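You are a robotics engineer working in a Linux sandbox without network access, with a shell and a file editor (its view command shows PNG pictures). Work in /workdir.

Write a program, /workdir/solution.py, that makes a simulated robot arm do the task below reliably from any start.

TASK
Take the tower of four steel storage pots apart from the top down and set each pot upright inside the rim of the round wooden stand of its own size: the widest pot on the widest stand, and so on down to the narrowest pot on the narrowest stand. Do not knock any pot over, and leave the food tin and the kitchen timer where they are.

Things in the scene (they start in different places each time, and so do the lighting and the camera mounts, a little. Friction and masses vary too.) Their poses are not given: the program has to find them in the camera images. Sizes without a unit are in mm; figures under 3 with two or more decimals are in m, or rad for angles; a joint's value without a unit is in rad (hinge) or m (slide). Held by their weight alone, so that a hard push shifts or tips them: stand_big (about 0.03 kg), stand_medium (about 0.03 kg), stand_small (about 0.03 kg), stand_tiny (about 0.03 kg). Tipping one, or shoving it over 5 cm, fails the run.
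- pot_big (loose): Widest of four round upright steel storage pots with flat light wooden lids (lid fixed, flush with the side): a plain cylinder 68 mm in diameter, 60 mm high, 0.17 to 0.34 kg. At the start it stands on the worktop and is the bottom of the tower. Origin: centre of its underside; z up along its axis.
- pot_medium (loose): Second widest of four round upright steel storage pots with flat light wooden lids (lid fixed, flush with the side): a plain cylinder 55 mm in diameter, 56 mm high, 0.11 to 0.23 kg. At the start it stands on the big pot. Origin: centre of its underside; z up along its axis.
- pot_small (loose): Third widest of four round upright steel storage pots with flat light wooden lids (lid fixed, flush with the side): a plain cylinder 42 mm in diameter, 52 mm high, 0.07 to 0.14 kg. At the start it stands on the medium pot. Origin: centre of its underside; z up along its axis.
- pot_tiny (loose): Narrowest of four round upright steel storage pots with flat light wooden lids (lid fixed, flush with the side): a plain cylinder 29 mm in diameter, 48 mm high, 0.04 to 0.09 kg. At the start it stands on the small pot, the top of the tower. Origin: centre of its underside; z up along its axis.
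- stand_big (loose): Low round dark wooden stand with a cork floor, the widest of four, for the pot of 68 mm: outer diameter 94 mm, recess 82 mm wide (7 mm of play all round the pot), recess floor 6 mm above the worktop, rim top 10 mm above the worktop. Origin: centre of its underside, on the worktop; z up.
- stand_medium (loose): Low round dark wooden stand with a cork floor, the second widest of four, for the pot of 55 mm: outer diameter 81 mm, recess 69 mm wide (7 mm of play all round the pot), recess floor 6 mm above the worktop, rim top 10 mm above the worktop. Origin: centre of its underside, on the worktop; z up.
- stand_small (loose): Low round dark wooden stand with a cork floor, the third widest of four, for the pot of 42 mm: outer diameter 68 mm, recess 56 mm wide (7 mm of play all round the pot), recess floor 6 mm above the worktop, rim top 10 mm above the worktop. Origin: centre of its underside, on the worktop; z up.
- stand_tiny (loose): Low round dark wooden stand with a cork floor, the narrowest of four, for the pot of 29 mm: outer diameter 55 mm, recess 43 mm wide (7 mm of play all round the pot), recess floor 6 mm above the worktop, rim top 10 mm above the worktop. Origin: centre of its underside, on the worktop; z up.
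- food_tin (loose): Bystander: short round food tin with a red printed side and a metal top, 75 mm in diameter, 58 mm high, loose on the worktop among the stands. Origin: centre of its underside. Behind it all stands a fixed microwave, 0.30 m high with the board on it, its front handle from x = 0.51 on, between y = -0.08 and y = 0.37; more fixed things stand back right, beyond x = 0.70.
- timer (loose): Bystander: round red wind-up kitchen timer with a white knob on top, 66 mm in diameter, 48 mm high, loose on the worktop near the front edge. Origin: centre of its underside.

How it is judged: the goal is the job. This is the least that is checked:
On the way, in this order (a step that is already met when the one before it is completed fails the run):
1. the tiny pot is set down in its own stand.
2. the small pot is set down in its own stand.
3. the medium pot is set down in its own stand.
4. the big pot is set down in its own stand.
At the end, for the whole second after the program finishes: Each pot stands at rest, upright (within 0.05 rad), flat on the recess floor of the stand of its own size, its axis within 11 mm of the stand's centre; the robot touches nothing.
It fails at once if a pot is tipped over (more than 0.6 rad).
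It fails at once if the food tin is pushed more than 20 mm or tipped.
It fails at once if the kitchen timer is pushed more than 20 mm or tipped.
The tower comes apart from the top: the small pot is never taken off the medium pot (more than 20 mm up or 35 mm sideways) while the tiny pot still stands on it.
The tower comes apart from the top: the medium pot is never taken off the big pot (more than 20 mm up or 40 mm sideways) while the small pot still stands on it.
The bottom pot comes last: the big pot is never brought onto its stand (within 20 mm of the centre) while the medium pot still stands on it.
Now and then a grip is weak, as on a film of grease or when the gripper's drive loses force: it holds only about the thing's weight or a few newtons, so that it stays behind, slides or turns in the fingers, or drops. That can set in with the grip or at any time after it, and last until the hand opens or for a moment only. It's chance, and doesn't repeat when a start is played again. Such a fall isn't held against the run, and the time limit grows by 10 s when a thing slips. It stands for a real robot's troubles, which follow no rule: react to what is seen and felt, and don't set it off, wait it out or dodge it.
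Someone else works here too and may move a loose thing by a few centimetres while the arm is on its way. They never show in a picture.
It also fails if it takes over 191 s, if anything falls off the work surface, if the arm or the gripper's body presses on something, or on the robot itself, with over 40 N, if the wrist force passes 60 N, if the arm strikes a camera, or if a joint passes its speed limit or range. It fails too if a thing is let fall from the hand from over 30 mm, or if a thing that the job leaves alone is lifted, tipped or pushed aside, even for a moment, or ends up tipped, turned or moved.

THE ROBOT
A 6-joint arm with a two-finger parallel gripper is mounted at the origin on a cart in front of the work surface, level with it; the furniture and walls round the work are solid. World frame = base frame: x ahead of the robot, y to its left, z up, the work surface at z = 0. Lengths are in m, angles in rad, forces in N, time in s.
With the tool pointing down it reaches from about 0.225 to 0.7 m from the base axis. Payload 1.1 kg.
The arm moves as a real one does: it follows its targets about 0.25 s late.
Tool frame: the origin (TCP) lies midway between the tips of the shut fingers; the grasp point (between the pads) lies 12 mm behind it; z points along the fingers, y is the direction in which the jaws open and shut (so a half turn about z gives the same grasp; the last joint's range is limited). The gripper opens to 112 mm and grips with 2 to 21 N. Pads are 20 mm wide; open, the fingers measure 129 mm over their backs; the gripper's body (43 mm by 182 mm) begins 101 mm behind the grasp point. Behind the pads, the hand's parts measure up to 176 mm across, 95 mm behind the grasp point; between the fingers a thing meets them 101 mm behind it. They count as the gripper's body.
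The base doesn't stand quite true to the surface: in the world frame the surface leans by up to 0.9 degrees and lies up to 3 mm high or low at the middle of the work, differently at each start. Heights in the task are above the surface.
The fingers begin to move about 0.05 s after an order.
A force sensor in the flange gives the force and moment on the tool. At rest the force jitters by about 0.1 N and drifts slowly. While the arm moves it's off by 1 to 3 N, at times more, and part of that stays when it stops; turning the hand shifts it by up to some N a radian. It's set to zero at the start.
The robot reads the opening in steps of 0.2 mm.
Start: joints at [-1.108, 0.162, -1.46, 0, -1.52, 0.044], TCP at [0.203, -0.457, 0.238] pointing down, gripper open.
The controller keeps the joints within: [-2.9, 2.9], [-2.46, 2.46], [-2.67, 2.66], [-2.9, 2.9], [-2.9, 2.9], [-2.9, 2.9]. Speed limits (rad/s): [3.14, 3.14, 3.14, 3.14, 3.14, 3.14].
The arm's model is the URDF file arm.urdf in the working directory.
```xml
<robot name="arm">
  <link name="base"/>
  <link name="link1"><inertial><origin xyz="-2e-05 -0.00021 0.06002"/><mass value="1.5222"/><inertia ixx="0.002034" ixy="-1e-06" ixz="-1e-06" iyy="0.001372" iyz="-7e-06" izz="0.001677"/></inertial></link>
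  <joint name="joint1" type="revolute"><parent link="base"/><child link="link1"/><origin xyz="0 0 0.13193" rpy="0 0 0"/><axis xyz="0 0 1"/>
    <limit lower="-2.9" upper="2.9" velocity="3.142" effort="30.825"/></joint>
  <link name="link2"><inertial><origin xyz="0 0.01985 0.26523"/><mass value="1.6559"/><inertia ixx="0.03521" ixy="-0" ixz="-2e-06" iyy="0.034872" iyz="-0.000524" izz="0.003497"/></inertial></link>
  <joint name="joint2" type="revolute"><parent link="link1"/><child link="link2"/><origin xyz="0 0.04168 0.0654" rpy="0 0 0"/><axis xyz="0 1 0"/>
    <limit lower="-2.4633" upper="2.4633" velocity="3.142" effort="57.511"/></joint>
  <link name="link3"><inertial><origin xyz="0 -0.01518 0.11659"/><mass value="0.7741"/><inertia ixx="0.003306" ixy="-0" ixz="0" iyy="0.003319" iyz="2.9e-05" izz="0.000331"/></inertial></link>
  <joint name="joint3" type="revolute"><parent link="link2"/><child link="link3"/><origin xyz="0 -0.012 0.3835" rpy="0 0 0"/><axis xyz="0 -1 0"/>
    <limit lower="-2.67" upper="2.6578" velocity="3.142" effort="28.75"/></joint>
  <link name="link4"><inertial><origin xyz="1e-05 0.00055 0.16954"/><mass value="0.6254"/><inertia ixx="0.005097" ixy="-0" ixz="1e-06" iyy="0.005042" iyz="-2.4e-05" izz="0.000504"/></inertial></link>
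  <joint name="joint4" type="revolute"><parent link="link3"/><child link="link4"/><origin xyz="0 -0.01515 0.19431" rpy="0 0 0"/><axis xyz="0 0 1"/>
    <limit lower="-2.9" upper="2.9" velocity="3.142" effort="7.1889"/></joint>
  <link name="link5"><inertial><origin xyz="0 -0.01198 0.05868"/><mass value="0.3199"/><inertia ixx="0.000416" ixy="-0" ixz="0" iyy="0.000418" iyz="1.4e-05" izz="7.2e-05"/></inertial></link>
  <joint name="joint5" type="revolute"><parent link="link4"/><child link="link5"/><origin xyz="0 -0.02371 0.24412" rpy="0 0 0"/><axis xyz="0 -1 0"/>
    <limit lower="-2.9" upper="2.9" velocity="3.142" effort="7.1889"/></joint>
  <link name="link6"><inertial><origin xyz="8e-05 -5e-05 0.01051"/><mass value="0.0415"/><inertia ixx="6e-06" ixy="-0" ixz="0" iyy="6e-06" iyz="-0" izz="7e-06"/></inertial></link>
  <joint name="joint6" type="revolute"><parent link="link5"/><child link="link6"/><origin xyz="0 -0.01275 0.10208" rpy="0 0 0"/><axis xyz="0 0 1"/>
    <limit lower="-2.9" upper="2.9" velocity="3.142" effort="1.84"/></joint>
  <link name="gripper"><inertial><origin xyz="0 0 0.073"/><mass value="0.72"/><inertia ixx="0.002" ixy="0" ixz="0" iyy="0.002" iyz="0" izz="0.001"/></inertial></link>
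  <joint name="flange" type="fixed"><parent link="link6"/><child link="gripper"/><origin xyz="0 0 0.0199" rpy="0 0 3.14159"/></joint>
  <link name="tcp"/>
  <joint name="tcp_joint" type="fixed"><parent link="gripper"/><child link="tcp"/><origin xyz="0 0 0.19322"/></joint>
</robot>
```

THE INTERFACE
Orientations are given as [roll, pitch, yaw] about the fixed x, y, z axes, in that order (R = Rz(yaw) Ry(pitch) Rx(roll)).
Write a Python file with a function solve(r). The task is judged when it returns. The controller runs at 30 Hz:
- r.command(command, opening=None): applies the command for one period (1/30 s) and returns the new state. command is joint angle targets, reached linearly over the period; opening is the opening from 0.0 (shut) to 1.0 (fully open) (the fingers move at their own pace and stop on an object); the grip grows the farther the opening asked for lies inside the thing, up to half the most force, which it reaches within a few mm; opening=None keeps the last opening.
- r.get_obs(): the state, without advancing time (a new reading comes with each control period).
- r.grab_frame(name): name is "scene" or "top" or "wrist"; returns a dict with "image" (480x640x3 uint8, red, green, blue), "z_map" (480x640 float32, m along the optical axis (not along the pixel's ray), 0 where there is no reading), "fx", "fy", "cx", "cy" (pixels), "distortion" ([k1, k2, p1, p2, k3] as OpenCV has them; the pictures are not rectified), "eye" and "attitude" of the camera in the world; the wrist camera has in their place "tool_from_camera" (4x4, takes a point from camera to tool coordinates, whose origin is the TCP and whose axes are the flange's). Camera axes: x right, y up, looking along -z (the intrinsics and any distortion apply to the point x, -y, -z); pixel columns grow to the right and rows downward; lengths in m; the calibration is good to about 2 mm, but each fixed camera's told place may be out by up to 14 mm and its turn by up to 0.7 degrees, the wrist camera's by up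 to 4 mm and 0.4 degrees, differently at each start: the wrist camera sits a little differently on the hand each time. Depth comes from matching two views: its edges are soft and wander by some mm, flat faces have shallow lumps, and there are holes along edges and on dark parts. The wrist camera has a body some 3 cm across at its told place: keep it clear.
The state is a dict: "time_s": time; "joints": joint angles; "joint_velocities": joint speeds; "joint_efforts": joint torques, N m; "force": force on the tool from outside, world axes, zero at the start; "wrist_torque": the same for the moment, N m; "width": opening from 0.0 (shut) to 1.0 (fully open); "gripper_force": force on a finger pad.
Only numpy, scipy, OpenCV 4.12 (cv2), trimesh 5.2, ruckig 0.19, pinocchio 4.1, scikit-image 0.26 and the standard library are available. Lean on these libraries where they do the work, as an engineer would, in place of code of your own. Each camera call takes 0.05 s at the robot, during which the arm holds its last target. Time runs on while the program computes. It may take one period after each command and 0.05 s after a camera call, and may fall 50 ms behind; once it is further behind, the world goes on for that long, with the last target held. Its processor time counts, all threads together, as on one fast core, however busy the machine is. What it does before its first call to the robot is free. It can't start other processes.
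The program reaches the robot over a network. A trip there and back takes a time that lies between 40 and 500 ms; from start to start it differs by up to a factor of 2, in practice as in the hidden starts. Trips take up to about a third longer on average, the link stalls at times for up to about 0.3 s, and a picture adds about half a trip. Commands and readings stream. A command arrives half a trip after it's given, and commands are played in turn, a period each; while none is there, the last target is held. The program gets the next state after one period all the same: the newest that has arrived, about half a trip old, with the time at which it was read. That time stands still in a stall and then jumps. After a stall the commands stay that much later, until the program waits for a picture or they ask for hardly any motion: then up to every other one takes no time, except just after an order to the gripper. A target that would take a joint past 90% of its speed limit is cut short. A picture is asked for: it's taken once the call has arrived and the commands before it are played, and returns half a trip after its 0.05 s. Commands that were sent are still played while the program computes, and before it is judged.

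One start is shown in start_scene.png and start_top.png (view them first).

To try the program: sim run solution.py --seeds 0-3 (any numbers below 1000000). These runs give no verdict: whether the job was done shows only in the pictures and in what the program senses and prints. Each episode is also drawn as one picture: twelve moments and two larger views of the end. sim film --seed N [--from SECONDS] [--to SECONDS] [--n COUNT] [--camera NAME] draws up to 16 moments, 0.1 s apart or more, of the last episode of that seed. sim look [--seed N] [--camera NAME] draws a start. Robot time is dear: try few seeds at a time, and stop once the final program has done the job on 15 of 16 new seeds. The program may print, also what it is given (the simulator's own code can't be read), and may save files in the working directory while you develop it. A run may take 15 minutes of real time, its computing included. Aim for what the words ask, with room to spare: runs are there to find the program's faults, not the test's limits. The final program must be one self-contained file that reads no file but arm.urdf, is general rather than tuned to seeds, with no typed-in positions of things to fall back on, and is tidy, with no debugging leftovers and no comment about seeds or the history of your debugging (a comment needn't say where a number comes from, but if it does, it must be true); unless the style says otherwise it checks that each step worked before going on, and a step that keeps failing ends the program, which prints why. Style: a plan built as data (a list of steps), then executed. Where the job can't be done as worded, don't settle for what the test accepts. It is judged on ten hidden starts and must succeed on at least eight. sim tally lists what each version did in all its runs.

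View /workdir/start_scene.png

View /workdir/start_top.png

```bash
cd /workdir; ls -la; cat arm.urdf | head -50; sim --help; sim run --help; nproc; python --version
```

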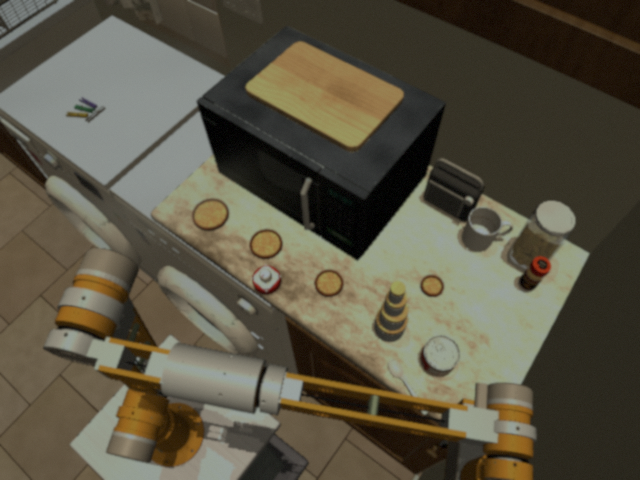

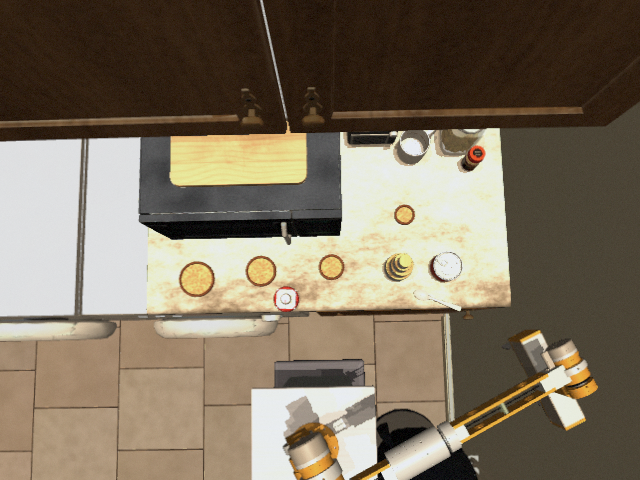

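```text
total 916
drwxr-xr-x  3 agent agent   4096 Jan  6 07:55 .
drwxr-xr-x 23 root  root    4096 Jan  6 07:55 ..
-rw-r--r--  1 agent agent   3012 Jan  1  1970 arm.urdf
drwxr-xr-x  2 agent agent   4096 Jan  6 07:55 pics
-rw-r--r--  1 agent agent 434030 Jan  1  1970 start_scene.png
-rw-r--r--  1 agent agent 483437 Jan  1  1970 start_top.png
<robot name="arm">
  <link name="base"/>
  <link name="link1"><inertial><origin xyz="-2e-05 -0.00021 0.06002"/><mass value="1.5222"/><inertia ixx="0.002034" ixy="-1e-06" ixz="-1e-06" iyy="0.001372" iyz="-7e-06" izz="0.001677"/></inertial></link>
  <joint name="joint1" type="revolute"><parent link="base"/><child link="link1"/><origin xyz="0 0 0.13193" rpy="0 0 0"/><axis xyz="0 0 1"/>
    <limit lower="-2.9" upper="2.9" velocity="3.142" effort="30.825"/></joint>
  <link name="link2"><inertial><origin xyz="0 0.01985 0.26523"/><mass value="1.6559"/><inertia ixx="0.03521" ixy="-0" ixz="-2e-06" iyy="0.034872" iyz="-0.000524" izz="0.003497"/></inertial></link>
  <joint name="joint2" type="revolute"><parent link="link1"/><child link="link2"/><origin xyz="0 0.04168 0.0654" rpy="0 0 0"/><axis xyz="0 1 0"/>
    <limit lower="-2.4633" upper="2.4633" velocity="3.142" effort="57.511"/></joint>
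  <link name="link3"><inertial><origin xyz="0 -0.01518 0.11659"/><mass value="0.7741"/><inertia ixx="0.003306" ixy="-0" ixz="0" iyy="0.003319" iyz="2.9e-05" izz="0.000331"/></inertial></link>
  <joint name="joint3" type="revolute"><parent link="link2"/><child link="link3"/><origin xyz="0 -0.012 0.3835" rpy="0 0 0"/><axis xyz="0 -1 0"/>
    <limit lower="-2.67" upper="2.6578" velocity="3.142" effort="28.75"/></joint>
  <link name="link4"><inertial><origin xyz="1e-05 0.00055 0.16954"/><mass value="0.6254"/><inertia ixx="0.005097" ixy="-0" ixz="1e-06" iyy="0.005042" iyz="-2.4e-05" izz="0.000504"/></inertial></link>
  <joint name="joint4" type="revolute"><parent link="link3"/><child link="link4"/><origin xyz="0 -0.01515 0.19431" rpy="0 0 0"/><axis xyz="0 0 1"/>
    <limit lower="-2.9" upper="2.9" velocity="3.142" effort="7.1889"/></joint>
  <link name="link5"><inertial><origin xyz="0 -0.01198 0.05868"/><mass value="0.3199"/><inertia ixx="0.000416" ixy="-0" ixz="0" iyy="0.000418" iyz="1.4e-05" izz="7.2e-05"/></inertial></link>
  <joint name="joint5" type="revolute"><parent link="link4"/><child link="link5"/><origin xyz="0 -0.02371 0.24412" rpy="0 0 0"/><axis xyz="0 -1 0"/>
    <limit lower="-2.9" upper="2.9" velocity="3.142" effort="7.1889"/></joint>
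  <link name="link6"><inertial><origin xyz="8e-05 -5e-05 0.01051"/><mass value="0.0415"/><inertia ixx="6e-06" ixy="-0" ixz="0" iyy="6e-06" iyz="-0" izz="7e-06"/></inertial></link>
  <joint name="joint6" type="revolute"><parent link="link5"/><child link="link6"/><origin xyz="0 -0.01275 0.10208" rpy="0 0 0"/><axis xyz="0 0 1"/>
    <limit lower="-2.9" upper="2.9" velocity="3.142" effort="1.84"/></joint>
  <link name="gripper"><inertial><origin xyz="0 0 0.073"/><mass value="0.72"/><inertia ixx="0.002" ixy="0" ixz="0" iyy="0.002" iyz="0" izz="0.001"/></inertial></link>
  <joint name="flange" type="fixed"><parent link="link6"/><child link="gripper"/><origin xyz="0 0 0.0199" rpy="0 0 3.14159"/></joint>
  <link name="tcp"/>
  <joint name="tcp_joint" type="fixed"><parent link="gripper"/><child link="tcp"/><origin xyz="0 0 0.19322"/></joint>
</robot>usage: sim [-h] {run,look,film,tally} ...

positional arguments:
  {run,look,film,tally}

options:
  -h, --help            show this help message and exit
usage: sim run [-h] [--seeds SEEDS] [--film] program

positional arguments:
  program

options:
  -h, --help     show this help message and exit
  --seeds SEEDS
  --film
4
Python 3.13.15
```

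```bash
cd /workdir; sim look --help; sim film --help; for s in 1 2 3 4 5 6; do sim look --seed $s --camera top; done; sim look --seed 1 --camera wrist; ls pics
```

```text
usage: sim look [-h] [--seed SEED] [--camera CAMERA]

options:
  -h, --help       show this help message and exit
  --seed SEED
  --camera CAMERA
usage: sim film [-h] [--seed SEED] [--from START] [--to STOP] [--n N]
                [--camera CAMERA]

options:
  -h, --help       show this help message and exit
  --seed SEED
  --from START
  --to STOP
  --n N
  --camera CAMERA
picture: /workdir/pics/look_1.png
picture: /workdir/pics/look_2.png
picture: /workdir/pics/look_3.png
picture: /workdir/pics/look_4.png
picture: /workdir/pics/look_5.png
picture: /workdir/pics/look_6.png
picture: /workdir/pics/look_7.png
look_1.png
look_2.png
look_3.png
look_4.png
look_5.png
look_6.png
look_7.png
```

```bash
cd /workdir; python -c "
import cv2,numpy as np
ims=[cv2.imread(f'pics/look_{i}.png') for i in range(1,7)]
print(ims[0].shape)
ims=[cv2.resize(i[100:340,120:540],None,fx=1.6,fy=1.6) for i in ims]
cv2.imwrite('pics/m.png',np.vstack([np.hstack(ims[i:i+2]) for i in (0,2,4)]))"
```

View /workdir/pics/m.png

View /workdir/pics/look_7.png

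```text
(480, 640, 3)
```

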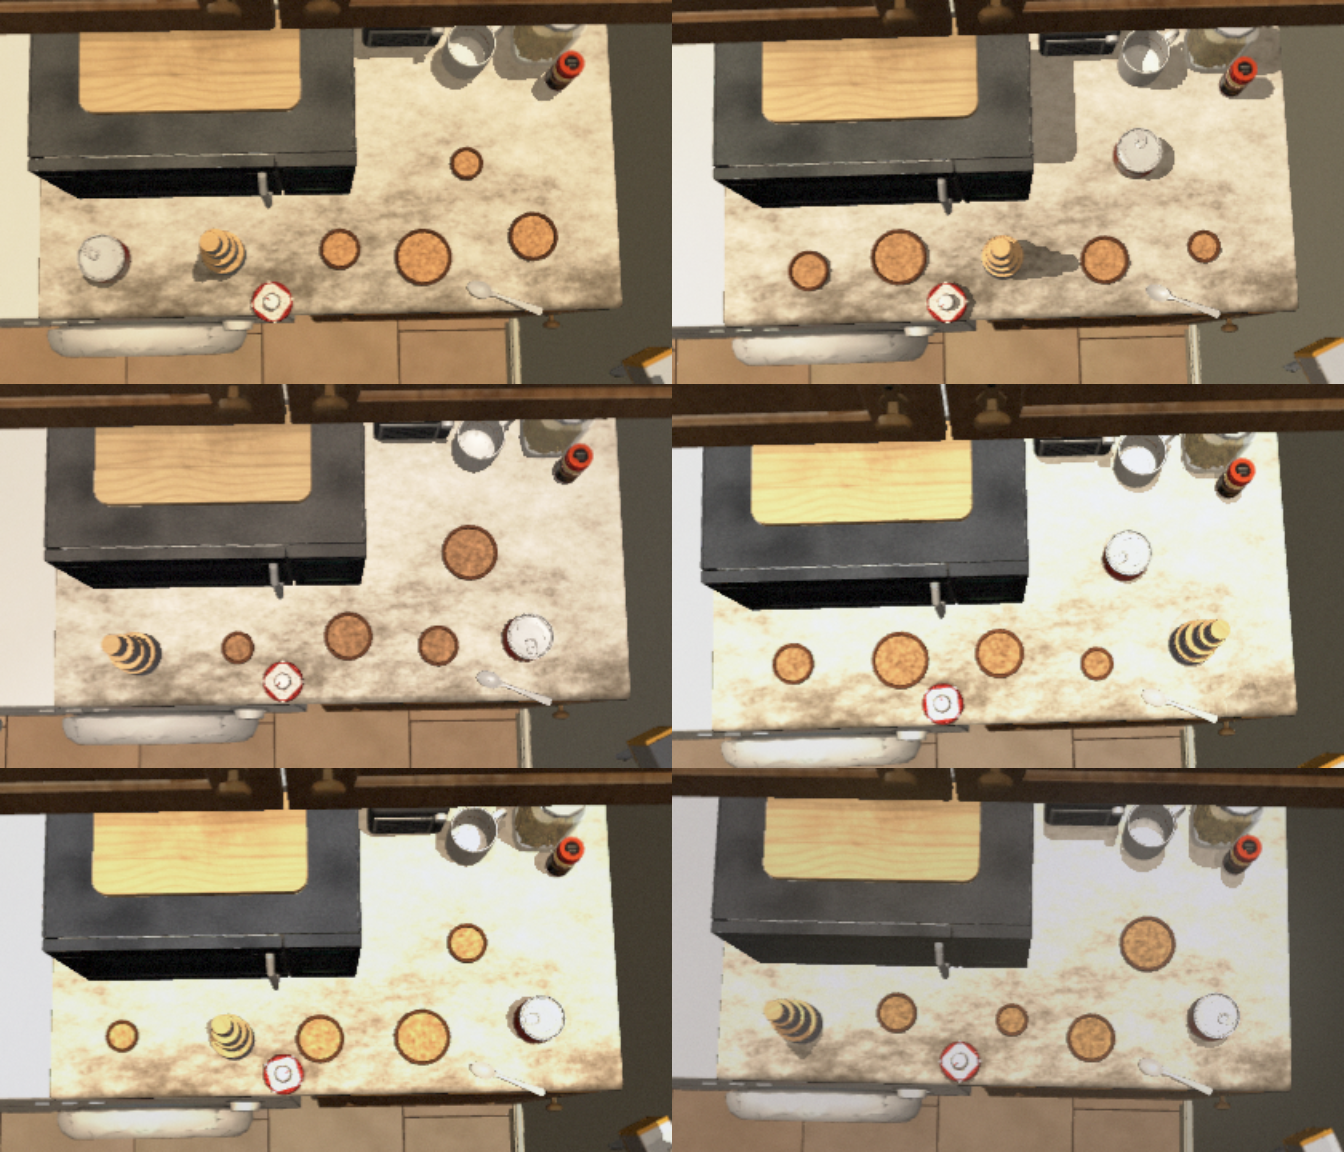

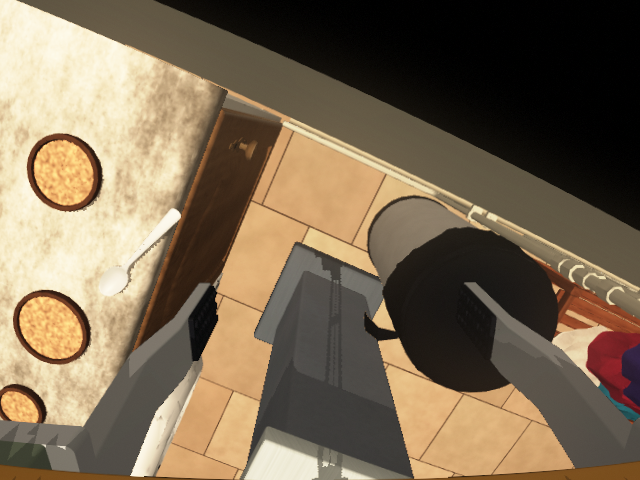

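```bash
cd /workdir; mkdir -p dev; cat > dev/probe0.py <<'E'
import numpy as np, pickle, time
def solve(r):
    s=r.get_obs(); print(s)
    out={}
    for n in ("top","scene","wrist"):
        f=r.grab_frame(n); out[n]=f
        print(n,{k:v for k,v in f.items() if k not in("image","z_map")}, r.get_obs()["time_s"])
    out['s']=s
    for i in range(20):
        t=r.command(s["joints"]); print(round(t["time_s"],3),end=' ')
    pickle.dump(out,open("dev/p0.pkl","wb"))
E
sim run dev/probe0.py --seeds 1; ls . dev pics
```

```text
seed 1: ran (3.11 s)
  peaks (forces smoothed over 0.04 s; joint_speed as a share of its limit): {'wrist_N': 0.12, 'joint_speed': 0.0}
  printed:
    {'time_s': 0.0, 'joints': array([-1.11057103,  0.1614963 , -1.45997256,  0.00293935, -1.52330536,
            0.04405867]), 'joint_velocities': array([-0.00431619, -0.0001121 , -0.00031573,  0.00126772,  0.0010168 ,
            0.00146272]), 'joint_efforts': array([  0.19928747, -11.84101543,   9.10270499,  -0.49358012,
             0.0575955 ,   0.06125164]), 'force': array([0., 0., 0.]), 'wrist_torque': array([0.00457743, 0.00305144, 0.00172483]), 'gripper_force': 0.0, 'width': 1.0001612903225805}
    top {'fx': 573.3000924801078, 'fy': 573.3000924801078, 'cx': 323.77480079418854, 'cy': 244.46680534393084, 'distortion': array([-0.02763766,  0.        ,  0.        ,  0.        ,  0.        ]), 'eye': array([ 0.32518724, -0.01837416,  1.50051029]), 'attitude': array([ 9.61840583e-02,  2.41725356e-04, -1.58972797e+00])} 0.2417
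    scene {'fx': 494.4491782446177, 'fy': 494.4491782446177, 'cx': 324.44223291041925, 'cy': 237.9189902406963, 'distortion': array([-0.07060167,  0.        ,  0.        ,  0.        ,  0.        ]), 'eye': array([ 0.11691131, -0.34213118,  1.05359788]), 'attitude': array([ 0.49909342,  0.01197557, -0.90260177])} 0.575
    wrist {'fx': 403.07165962455275, 'fy': 403.07165962455275, 'cx': 313.02030663482816, 'cy': 237.61733825258793, 'distortion': array([-0.08970213,  0.        ,  0.        ,  0.        ,  0.        ]), 'tool_from_camera': array([[-4.12007860e-04,  9.65721280e-01,  2.59580891e-01,
             7.58815047e-02],
           [ 9.99999882e-01,  4.64828215e-04, -1.42100934e-04,
            -1.46183342e-02],
           [-2.57890417e-04,  2.59580801e-01, -9.65721358e-01,
            -1.73563495e-01],
           [ 0.00000000e+00,  0.00000000e+00,  0.00000000e+00,
             1.00000000e+00]])} 0.9333
    0.967 1.0 1.033 1.067 1.092 1.133 1.167 1.192 1.233 1.258 1.292 1.333 1.367 1.4 1.433 1.458 1.5 1.525 1.558 1.6 
seed 1 drawn, picture: /workdir/pics/film_1_1.png
1 run
.:
arm.urdf
dev
pics
start_scene.png
start_top.png

dev:
p0.pkl
probe0.py

pics:
film_1_1.png
look_1.png
look_2.png
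look_3.png
look_4.png
look_5.png
look_6.png
look_7.png
m.png
```

```bash
cd /workdir; cat > dev/geo.py <<'E'
import numpy as np, cv2, pinocchio as pin
from scipy.spatial.transform import Rotation as Rot
M=pin.buildModelFromUrdf("arm.urdf"); D=M.createData(); F=M.getFrameId("tcp")
def fk(q):
    pin.framesForwardKinematics(M,D,np.asarray(q,float)); return D.oMf[F].homogeneous.copy()
def rays(f):
    K=np.array([[f['fx'],0,f['cx']],[0,f['fy'],f['cy']],[0,0,1]])
    u,v=np.meshgrid(np.arange(640.),np.arange(480.))
    p=cv2.undistortPoints(np.stack([u,v],-1).reshape(-1,1,2),K,np.asarray(f['distortion'])).reshape(480,640,2)
    return np.dstack([p[...,0],-p[...,1],-np.ones((480,640))])
def pose(f,q=None):
    if 'eye' in f:
        T=np.eye(4);T[:3,:3]=Rot.from_euler('xyz',f['attitude']).as_matrix();T[:3,3]=f['eye'];return T
    return fk(q)@f['tool_from_camera']
def cloud(f,T):
    return (rays(f)*f['z_map'][...,None])@T[:3,:3].T+T[:3,3]
E
python - <<'E'
import sys; sys.path.insert(0,'dev')
from geo import *
import pickle
o=pickle.load(open('dev/p0.pkl','rb'))
print(fk(o['s']['joints']).round(3))
ims=[]
for n in ('top','scene','wrist'):
    f=o[n];P=cloud(f,pose(f,o['s']['joints']))
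    h=cv2.applyColorMap(np.clip((P[...,2]+.03)/.28*255,0,255).astype(np.uint8),cv2.COLORMAP_TURBO);h[f['z_map']==0]=0
    ims.append(np.hstack([f['image'][...,::-1],h]))
cv2.imwrite('pics/m.png',np.vstack(ims))
# side view of scene
img=np.zeros((900,1500,3),np.uint8)
for n,c in (('top',(0,255,0)),('scene',(0,128,255))):
    f=o[n];P=cloud(f,pose(f))[f['z_map']>0]
    a=P[(abs(P[:,1])<.6)]
    u=(a[:,0]*500+200).astype(int);v=(700-a[:,2]*500).astype(int);k=(u>=0)&(u<750)&(v>=0)&(v<900);img[v[k],u[k]]=c
    a=P[(P[:,2]>-0.03)]
    u=(-a[:,1]*400+1100).astype(int);v=(700-a[:,0]*400).astype(int);k=(u>=750)&(u<1500)&(v>=0)&(v<900);img[v[k],u[k]]=c
    a=P[(P[:,2]>.35)&(P[:,0]>.45)&(abs(P[:,1])<.5)]
    if len(a):print(n,np.percentile(a,[1,50,99],axis=0))
cv2.imwrite('pics/m2.png',img)
f=o['wrist'];P=cloud(f,f['tool_from_camera'])
for uv in [(205,290),(475,290),(195,350),(100,420),(560,400),(20,450)]:print(uv,P[uv[1],uv[0]].round(3))
E
```

View /workdir/pics/m.png

View /workdir/pics/m2.png

View /workdir/pics/film_1_1.png

```text
[[ 0.404 -0.915  0.001  0.203]
 [-0.915 -0.404  0.004 -0.456]
 [-0.003 -0.003 -1.     0.238]
 [ 0.     0.     0.     1.   ]]
top [[ 0.6006832  -0.43322576  0.64915754]
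 [ 0.60829839 -0.0129144   0.8560977 ]
 [ 0.61743665  0.40272538  0.98329577]]
scene [[ 0.6139841  -0.40836055  0.35147879]
 [ 0.61947408 -0.26608362  0.67370477]
 [ 0.92618003  0.1755174   0.75719709]]
(205, 290) [ 0.008 -0.062 -0.01 ]
(475, 290) [ 0.008  0.057 -0.011]
(195, 350) [-0.006 -0.06  -0.037]
(100, 420) [ 0.008 -0.067 -0.094]
(560, 400) [ 0.001  0.058 -0.078]
(20, 450) [ 0.018 -0.072 -0.115]
```

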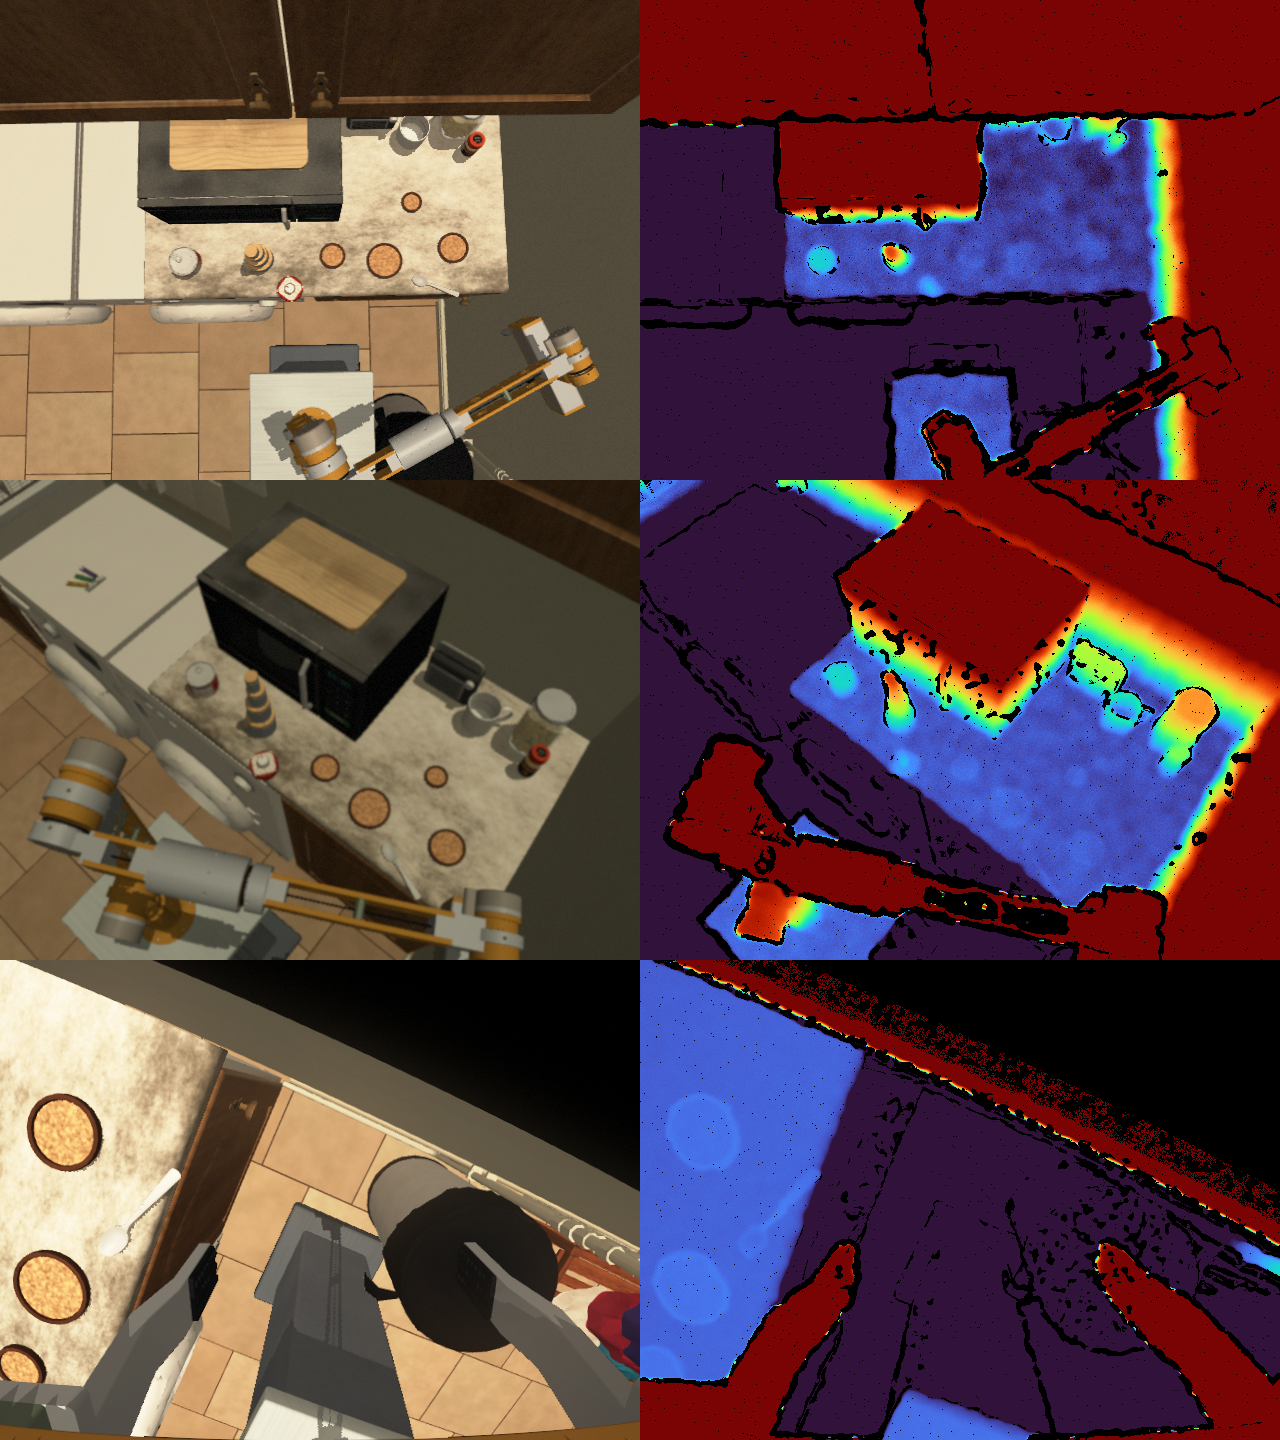

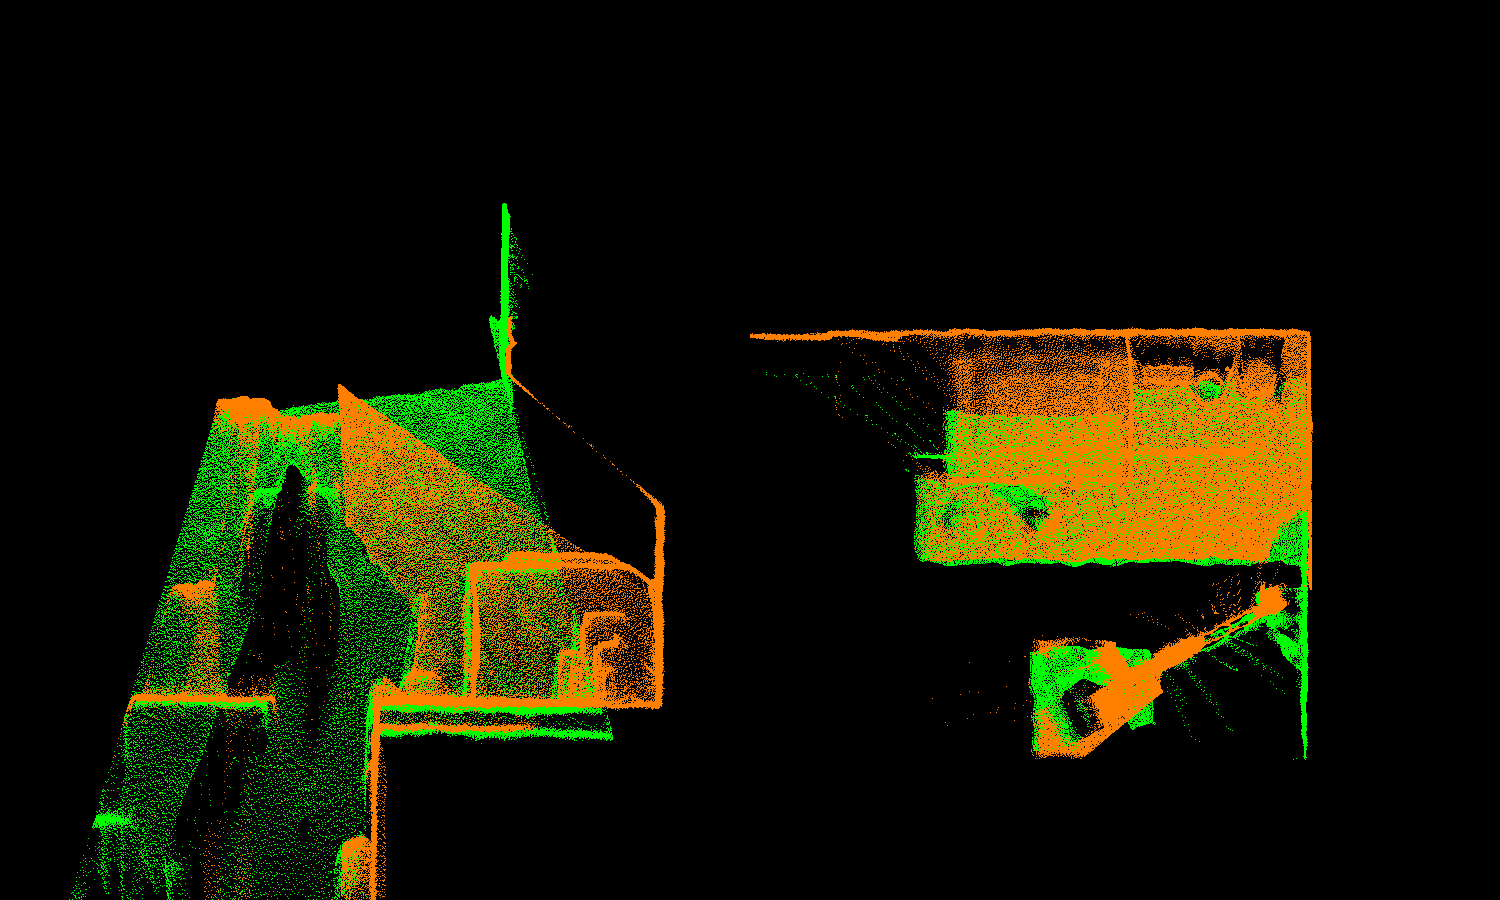

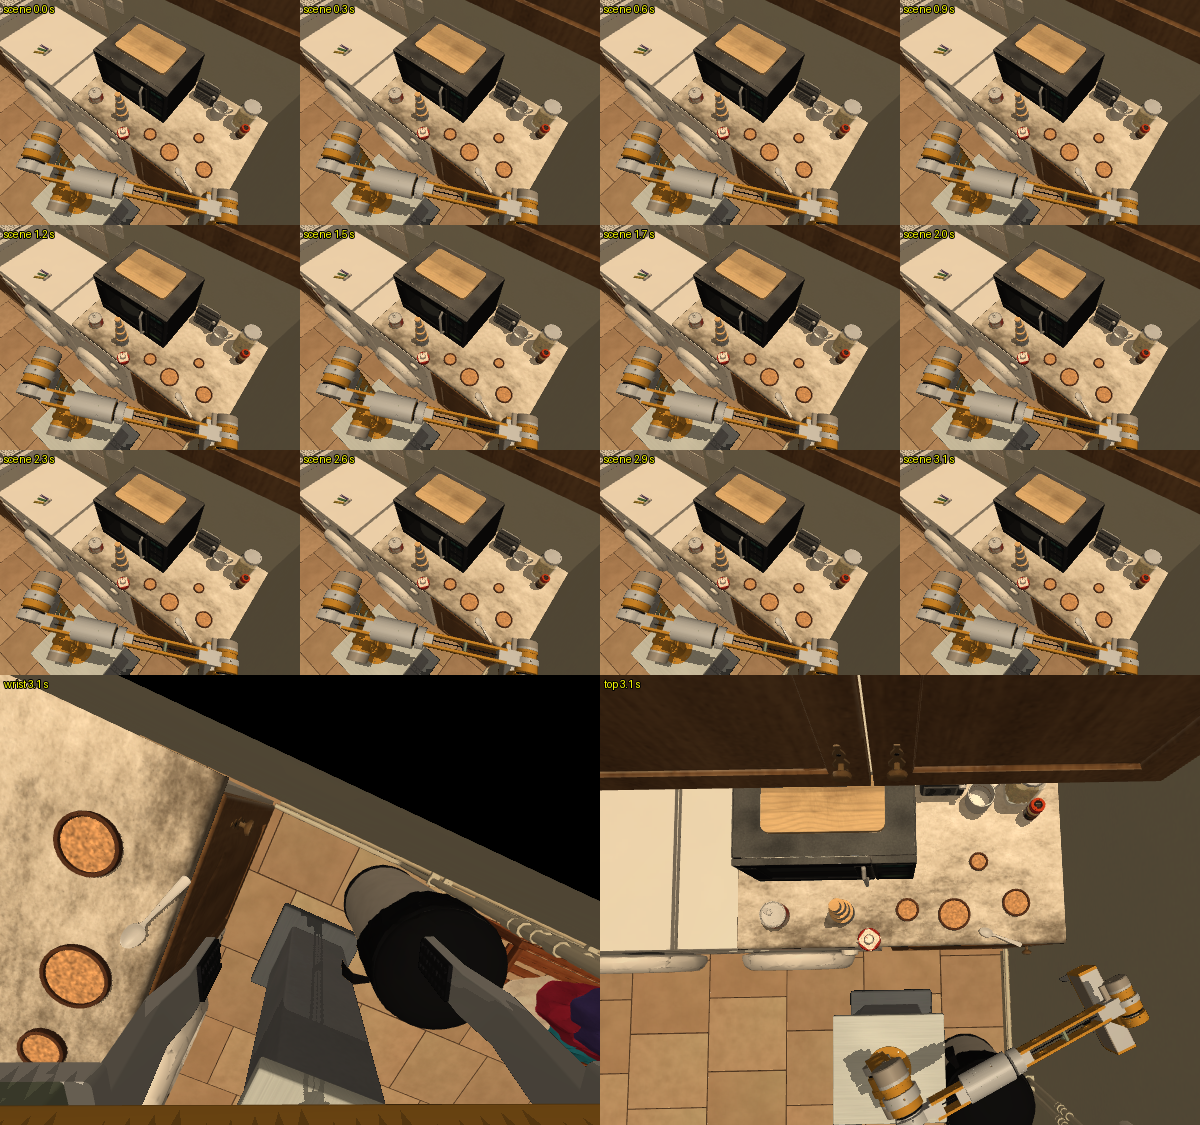

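```bash
cd /workdir; cat > dev/probe1.py <<'E'
import numpy as np, pickle, cv2, pinocchio as pin, ruckig
from scipy.spatial.transform import Rotation as Rot
M=pin.buildModelFromUrdf("arm.urdf"); D=M.createData(); F=M.getFrameId("tcp")
def fk(q):
    pin.framesForwardKinematics(M,D,np.asarray(q,float)); return D.oMf[F].homogeneous.copy()
def mat(p):
    T=np.eye(4);T[:3,:3]=Rot.from_euler('xyz',[np.pi,-p[4],p[3]]).as_matrix();T[:3,3]=p[:3]+0.012*T[:3,2];return T
def ik(T,q):
    q=q.copy()
    for _ in range(30):
        e=pin.log6(pin.SE3(np.linalg.inv(fk(q))@T)).vector
        if np.abs(e).max()<1e-6:break
        q+=np.linalg.solve(pin.computeFrameJacobian(M,D,q,F),e)
    return q
def rays(f):
    K=np.array([[f['fx'],0,f['cx']],[0,f['fy'],f['cy']],[0,0,1]])
    u,v=np.meshgrid(np.arange(640.),np.arange(480.))
    p=cv2.undistortPoints(np.stack([u,v],-1).reshape(-1,1,2),K,np.asarray(f['distortion'])).reshape(480,640,2)
    return np.dstack([p[...,0],-p[...,1],-np.ones((480,640))])
def solve(r):
    log=[];pics=[]
    s=r.get_obs();q=s['joints'].copy();T=fk(q)
    p=np.r_[T[:3,3]-0.012*T[:3,2],np.arctan2(T[1,0],T[0,0]),0]
    def cmd(o=None):
        s=r.command(q,o);log.append((q.copy(),o,s));return s
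    def go(t,v=.3):
        nonlocal p,q
        t=np.array(t,float);L=max(np.linalg.norm(t[:3]-p[:3])/v,np.abs(t[3:]-p[3:]).max()/1.0)*1.9+.2
        n=int(L*30)
        for u in np.arange(1,n+1)/n:
            q=ik(mat(p+(t-p)*(10*u**3-15*u**4+6*u**5)),q);cmd()
        p=t
        for _ in range(25):s=cmd()
        print(np.round(t,3),((fk(s['joints'])-mat(t))[:3,3]*1e3).round(2),s['force'].round(2),round(s['time_s'],1))
    def shot():
        f=r.grab_frame('wrist');pics.append((f,r.get_obs()));return f
    def lid(h):
        f=shot();T=fk(r.get_obs()['joints'])@f['tool_from_camera']
        P=(rays(f)*f['z_map'][...,None])@T[:3,:3].T+T[:3,3]
        k=(f['z_map']>0)&(abs(P[...,2]-h)<.012)&(np.linalg.norm(P[...,:2]-c[:2],axis=-1)<.04)
        print('lid',k.sum(),P[k].mean(0));return P[k].mean(0)
    f=r.grab_frame('top');P=(rays(f)*f['z_map'][...,None])@Rot.from_euler('xyz',f['attitude']).as_matrix().T+f['eye']
    k=(f['z_map']>0)&(P[...,2]>.15)&(P[...,2]<.25)&(P[...,0]>.36)&(P[...,0]<.5)&(abs(P[...,1])<.42)
    c=np.median(P[k],0);print(c)
    t=.436
    shot()
    go([.3,-.36,.3,-.9,.1])
    go([.40,-.25,.3,0,t]);shot()
    go([.40,0,.3,0,t]);shot()
    go([c[0]-.03,c[1],.3,0,t]);c=lid(.216)
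    go([c[0],c[1],.27,.8,t]);lid(.216)
    go([c[0],c[1],.27,-.8,t]);lid(.216)
    go([c[0],c[1],.27,0,t]);c=lid(.216)
    for _ in range(30):cmd(.6)
    go([c[0],c[1],c[2]-.019,0,t],.1);shot()
    for o in np.linspace(.6,.15,30):cmd(o)
    for _ in range(25):cmd()
    shot()
    go([c[0],c[1],c[2]+.02,0,t],.1);shot()
    go([c[0],c[1]-.1,c[2]+.02,0,t]);shot()
    go([c[0]-.03,-.04,.12,0,t]);shot()
    go([c[0],c[1]-.1,c[2]+.02,0,t])
    go([c[0],c[1],c[2]+.02,0,t])
    go([c[0],c[1],c[2]-.015,0,t],.1)
    go([c[0],c[1],c[2]-.022,0,t],.01)
    for _ in range(30):cmd(.6)
    go([c[0],c[1],.27,0,t]);c=lid(.216)
    pickle.dump((log,pics),open('dev/p1.pkl','wb'))
E
sim run dev/probe1.py --seeds 1
```

```text
seed 1: ran (45.38 s, 0.12 s of it while the program computed)
  peaks (forces smoothed over 0.04 s; joint_speed as a share of its limit): {'wrist_N': 6.05, 'joint_speed': 0.44}
  printed:
    [0.43605314 0.14506834 0.18567581]
    [ 0.3  -0.36  0.3  -0.9   0.1 ] [-2.04 -1.63 -0.12] [0.09 1.91 0.55] 2.5
    [ 0.4   -0.25   0.3    0.     0.436] [-0.82 -1.16  0.34] [-0.22  8.44  2.95] 5.2
    [0.4   0.    0.3   0.    0.436] [-0.02 -0.14  0.01] [0.31 7.77 2.93] 8.2
    [0.406 0.145 0.3   0.    0.436] [-0.02 -0.28 -0.11] [0.09 7.68 2.6 ] 10.5
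    lid 1338 [0.44389267 0.13201802 0.21533779]
    [0.444 0.132 0.27  0.8   0.436] [-0.07  0.16  0.02] [-2.78 10.31  2.87] 13.4
    lid 1872 [0.44257929 0.12984529 0.2153314 ]
    [ 0.444  0.132  0.27  -0.8    0.436] [-0.02  0.02 -0.03] [-0.05  4.85  2.5 ] 17.9
    lid 1767 [0.44942207 0.13197726 0.21605754]
    [0.444 0.132 0.27  0.    0.436] [ 0.02 -0.01  0.04] [0.05 7.57 2.69] 20.8
    lid 1784 [0.44538676 0.1315983  0.21557275]
    [0.445 0.132 0.197 0.    0.436] [0.02 0.02 0.06] [-0.46  8.36  2.66] 24.5
    [0.445 0.132 0.236 0.    0.436] [-0.03 -0.05 -0.11] [0.05 7.69 1.34] 28.8
    [0.445 0.032 0.236 0.    0.436] [0.07 0.25 0.14] [0.11 8.56 2.12] 30.9
    [ 0.415 -0.04   0.12   0.     0.436] [0.15 0.17 0.24] [-0.6   7.94  2.36] 33.1
    [0.445 0.032 0.236 0.    0.436] [-0.13 -0.22 -0.3 ] [-0.53  8.04  2.17] 35.4
    [0.445 0.132 0.236 0.    0.436] [ 0.03 -0.27  0.01] [-0.05  7.07  2.3 ] 37.0
    [0.445 0.132 0.201 0.    0.436] [0.01 0.13 0.12] [0.42 7.62 2.13] 38.7
    [0.445 0.132 0.194 0.    0.436] [1.54 0.56 2.96] [-2.02  7.95  8.97] 41.0
    [0.445 0.132 0.27  0.    0.436] [-0.04 -0.37 -0.53] [-0.06  8.11  2.19] 43.5
    lid 1760 [0.44684523 0.13559684 0.21563302]
seed 1 drawn, picture: /workdir/pics/film_2_1.png
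1 run
```

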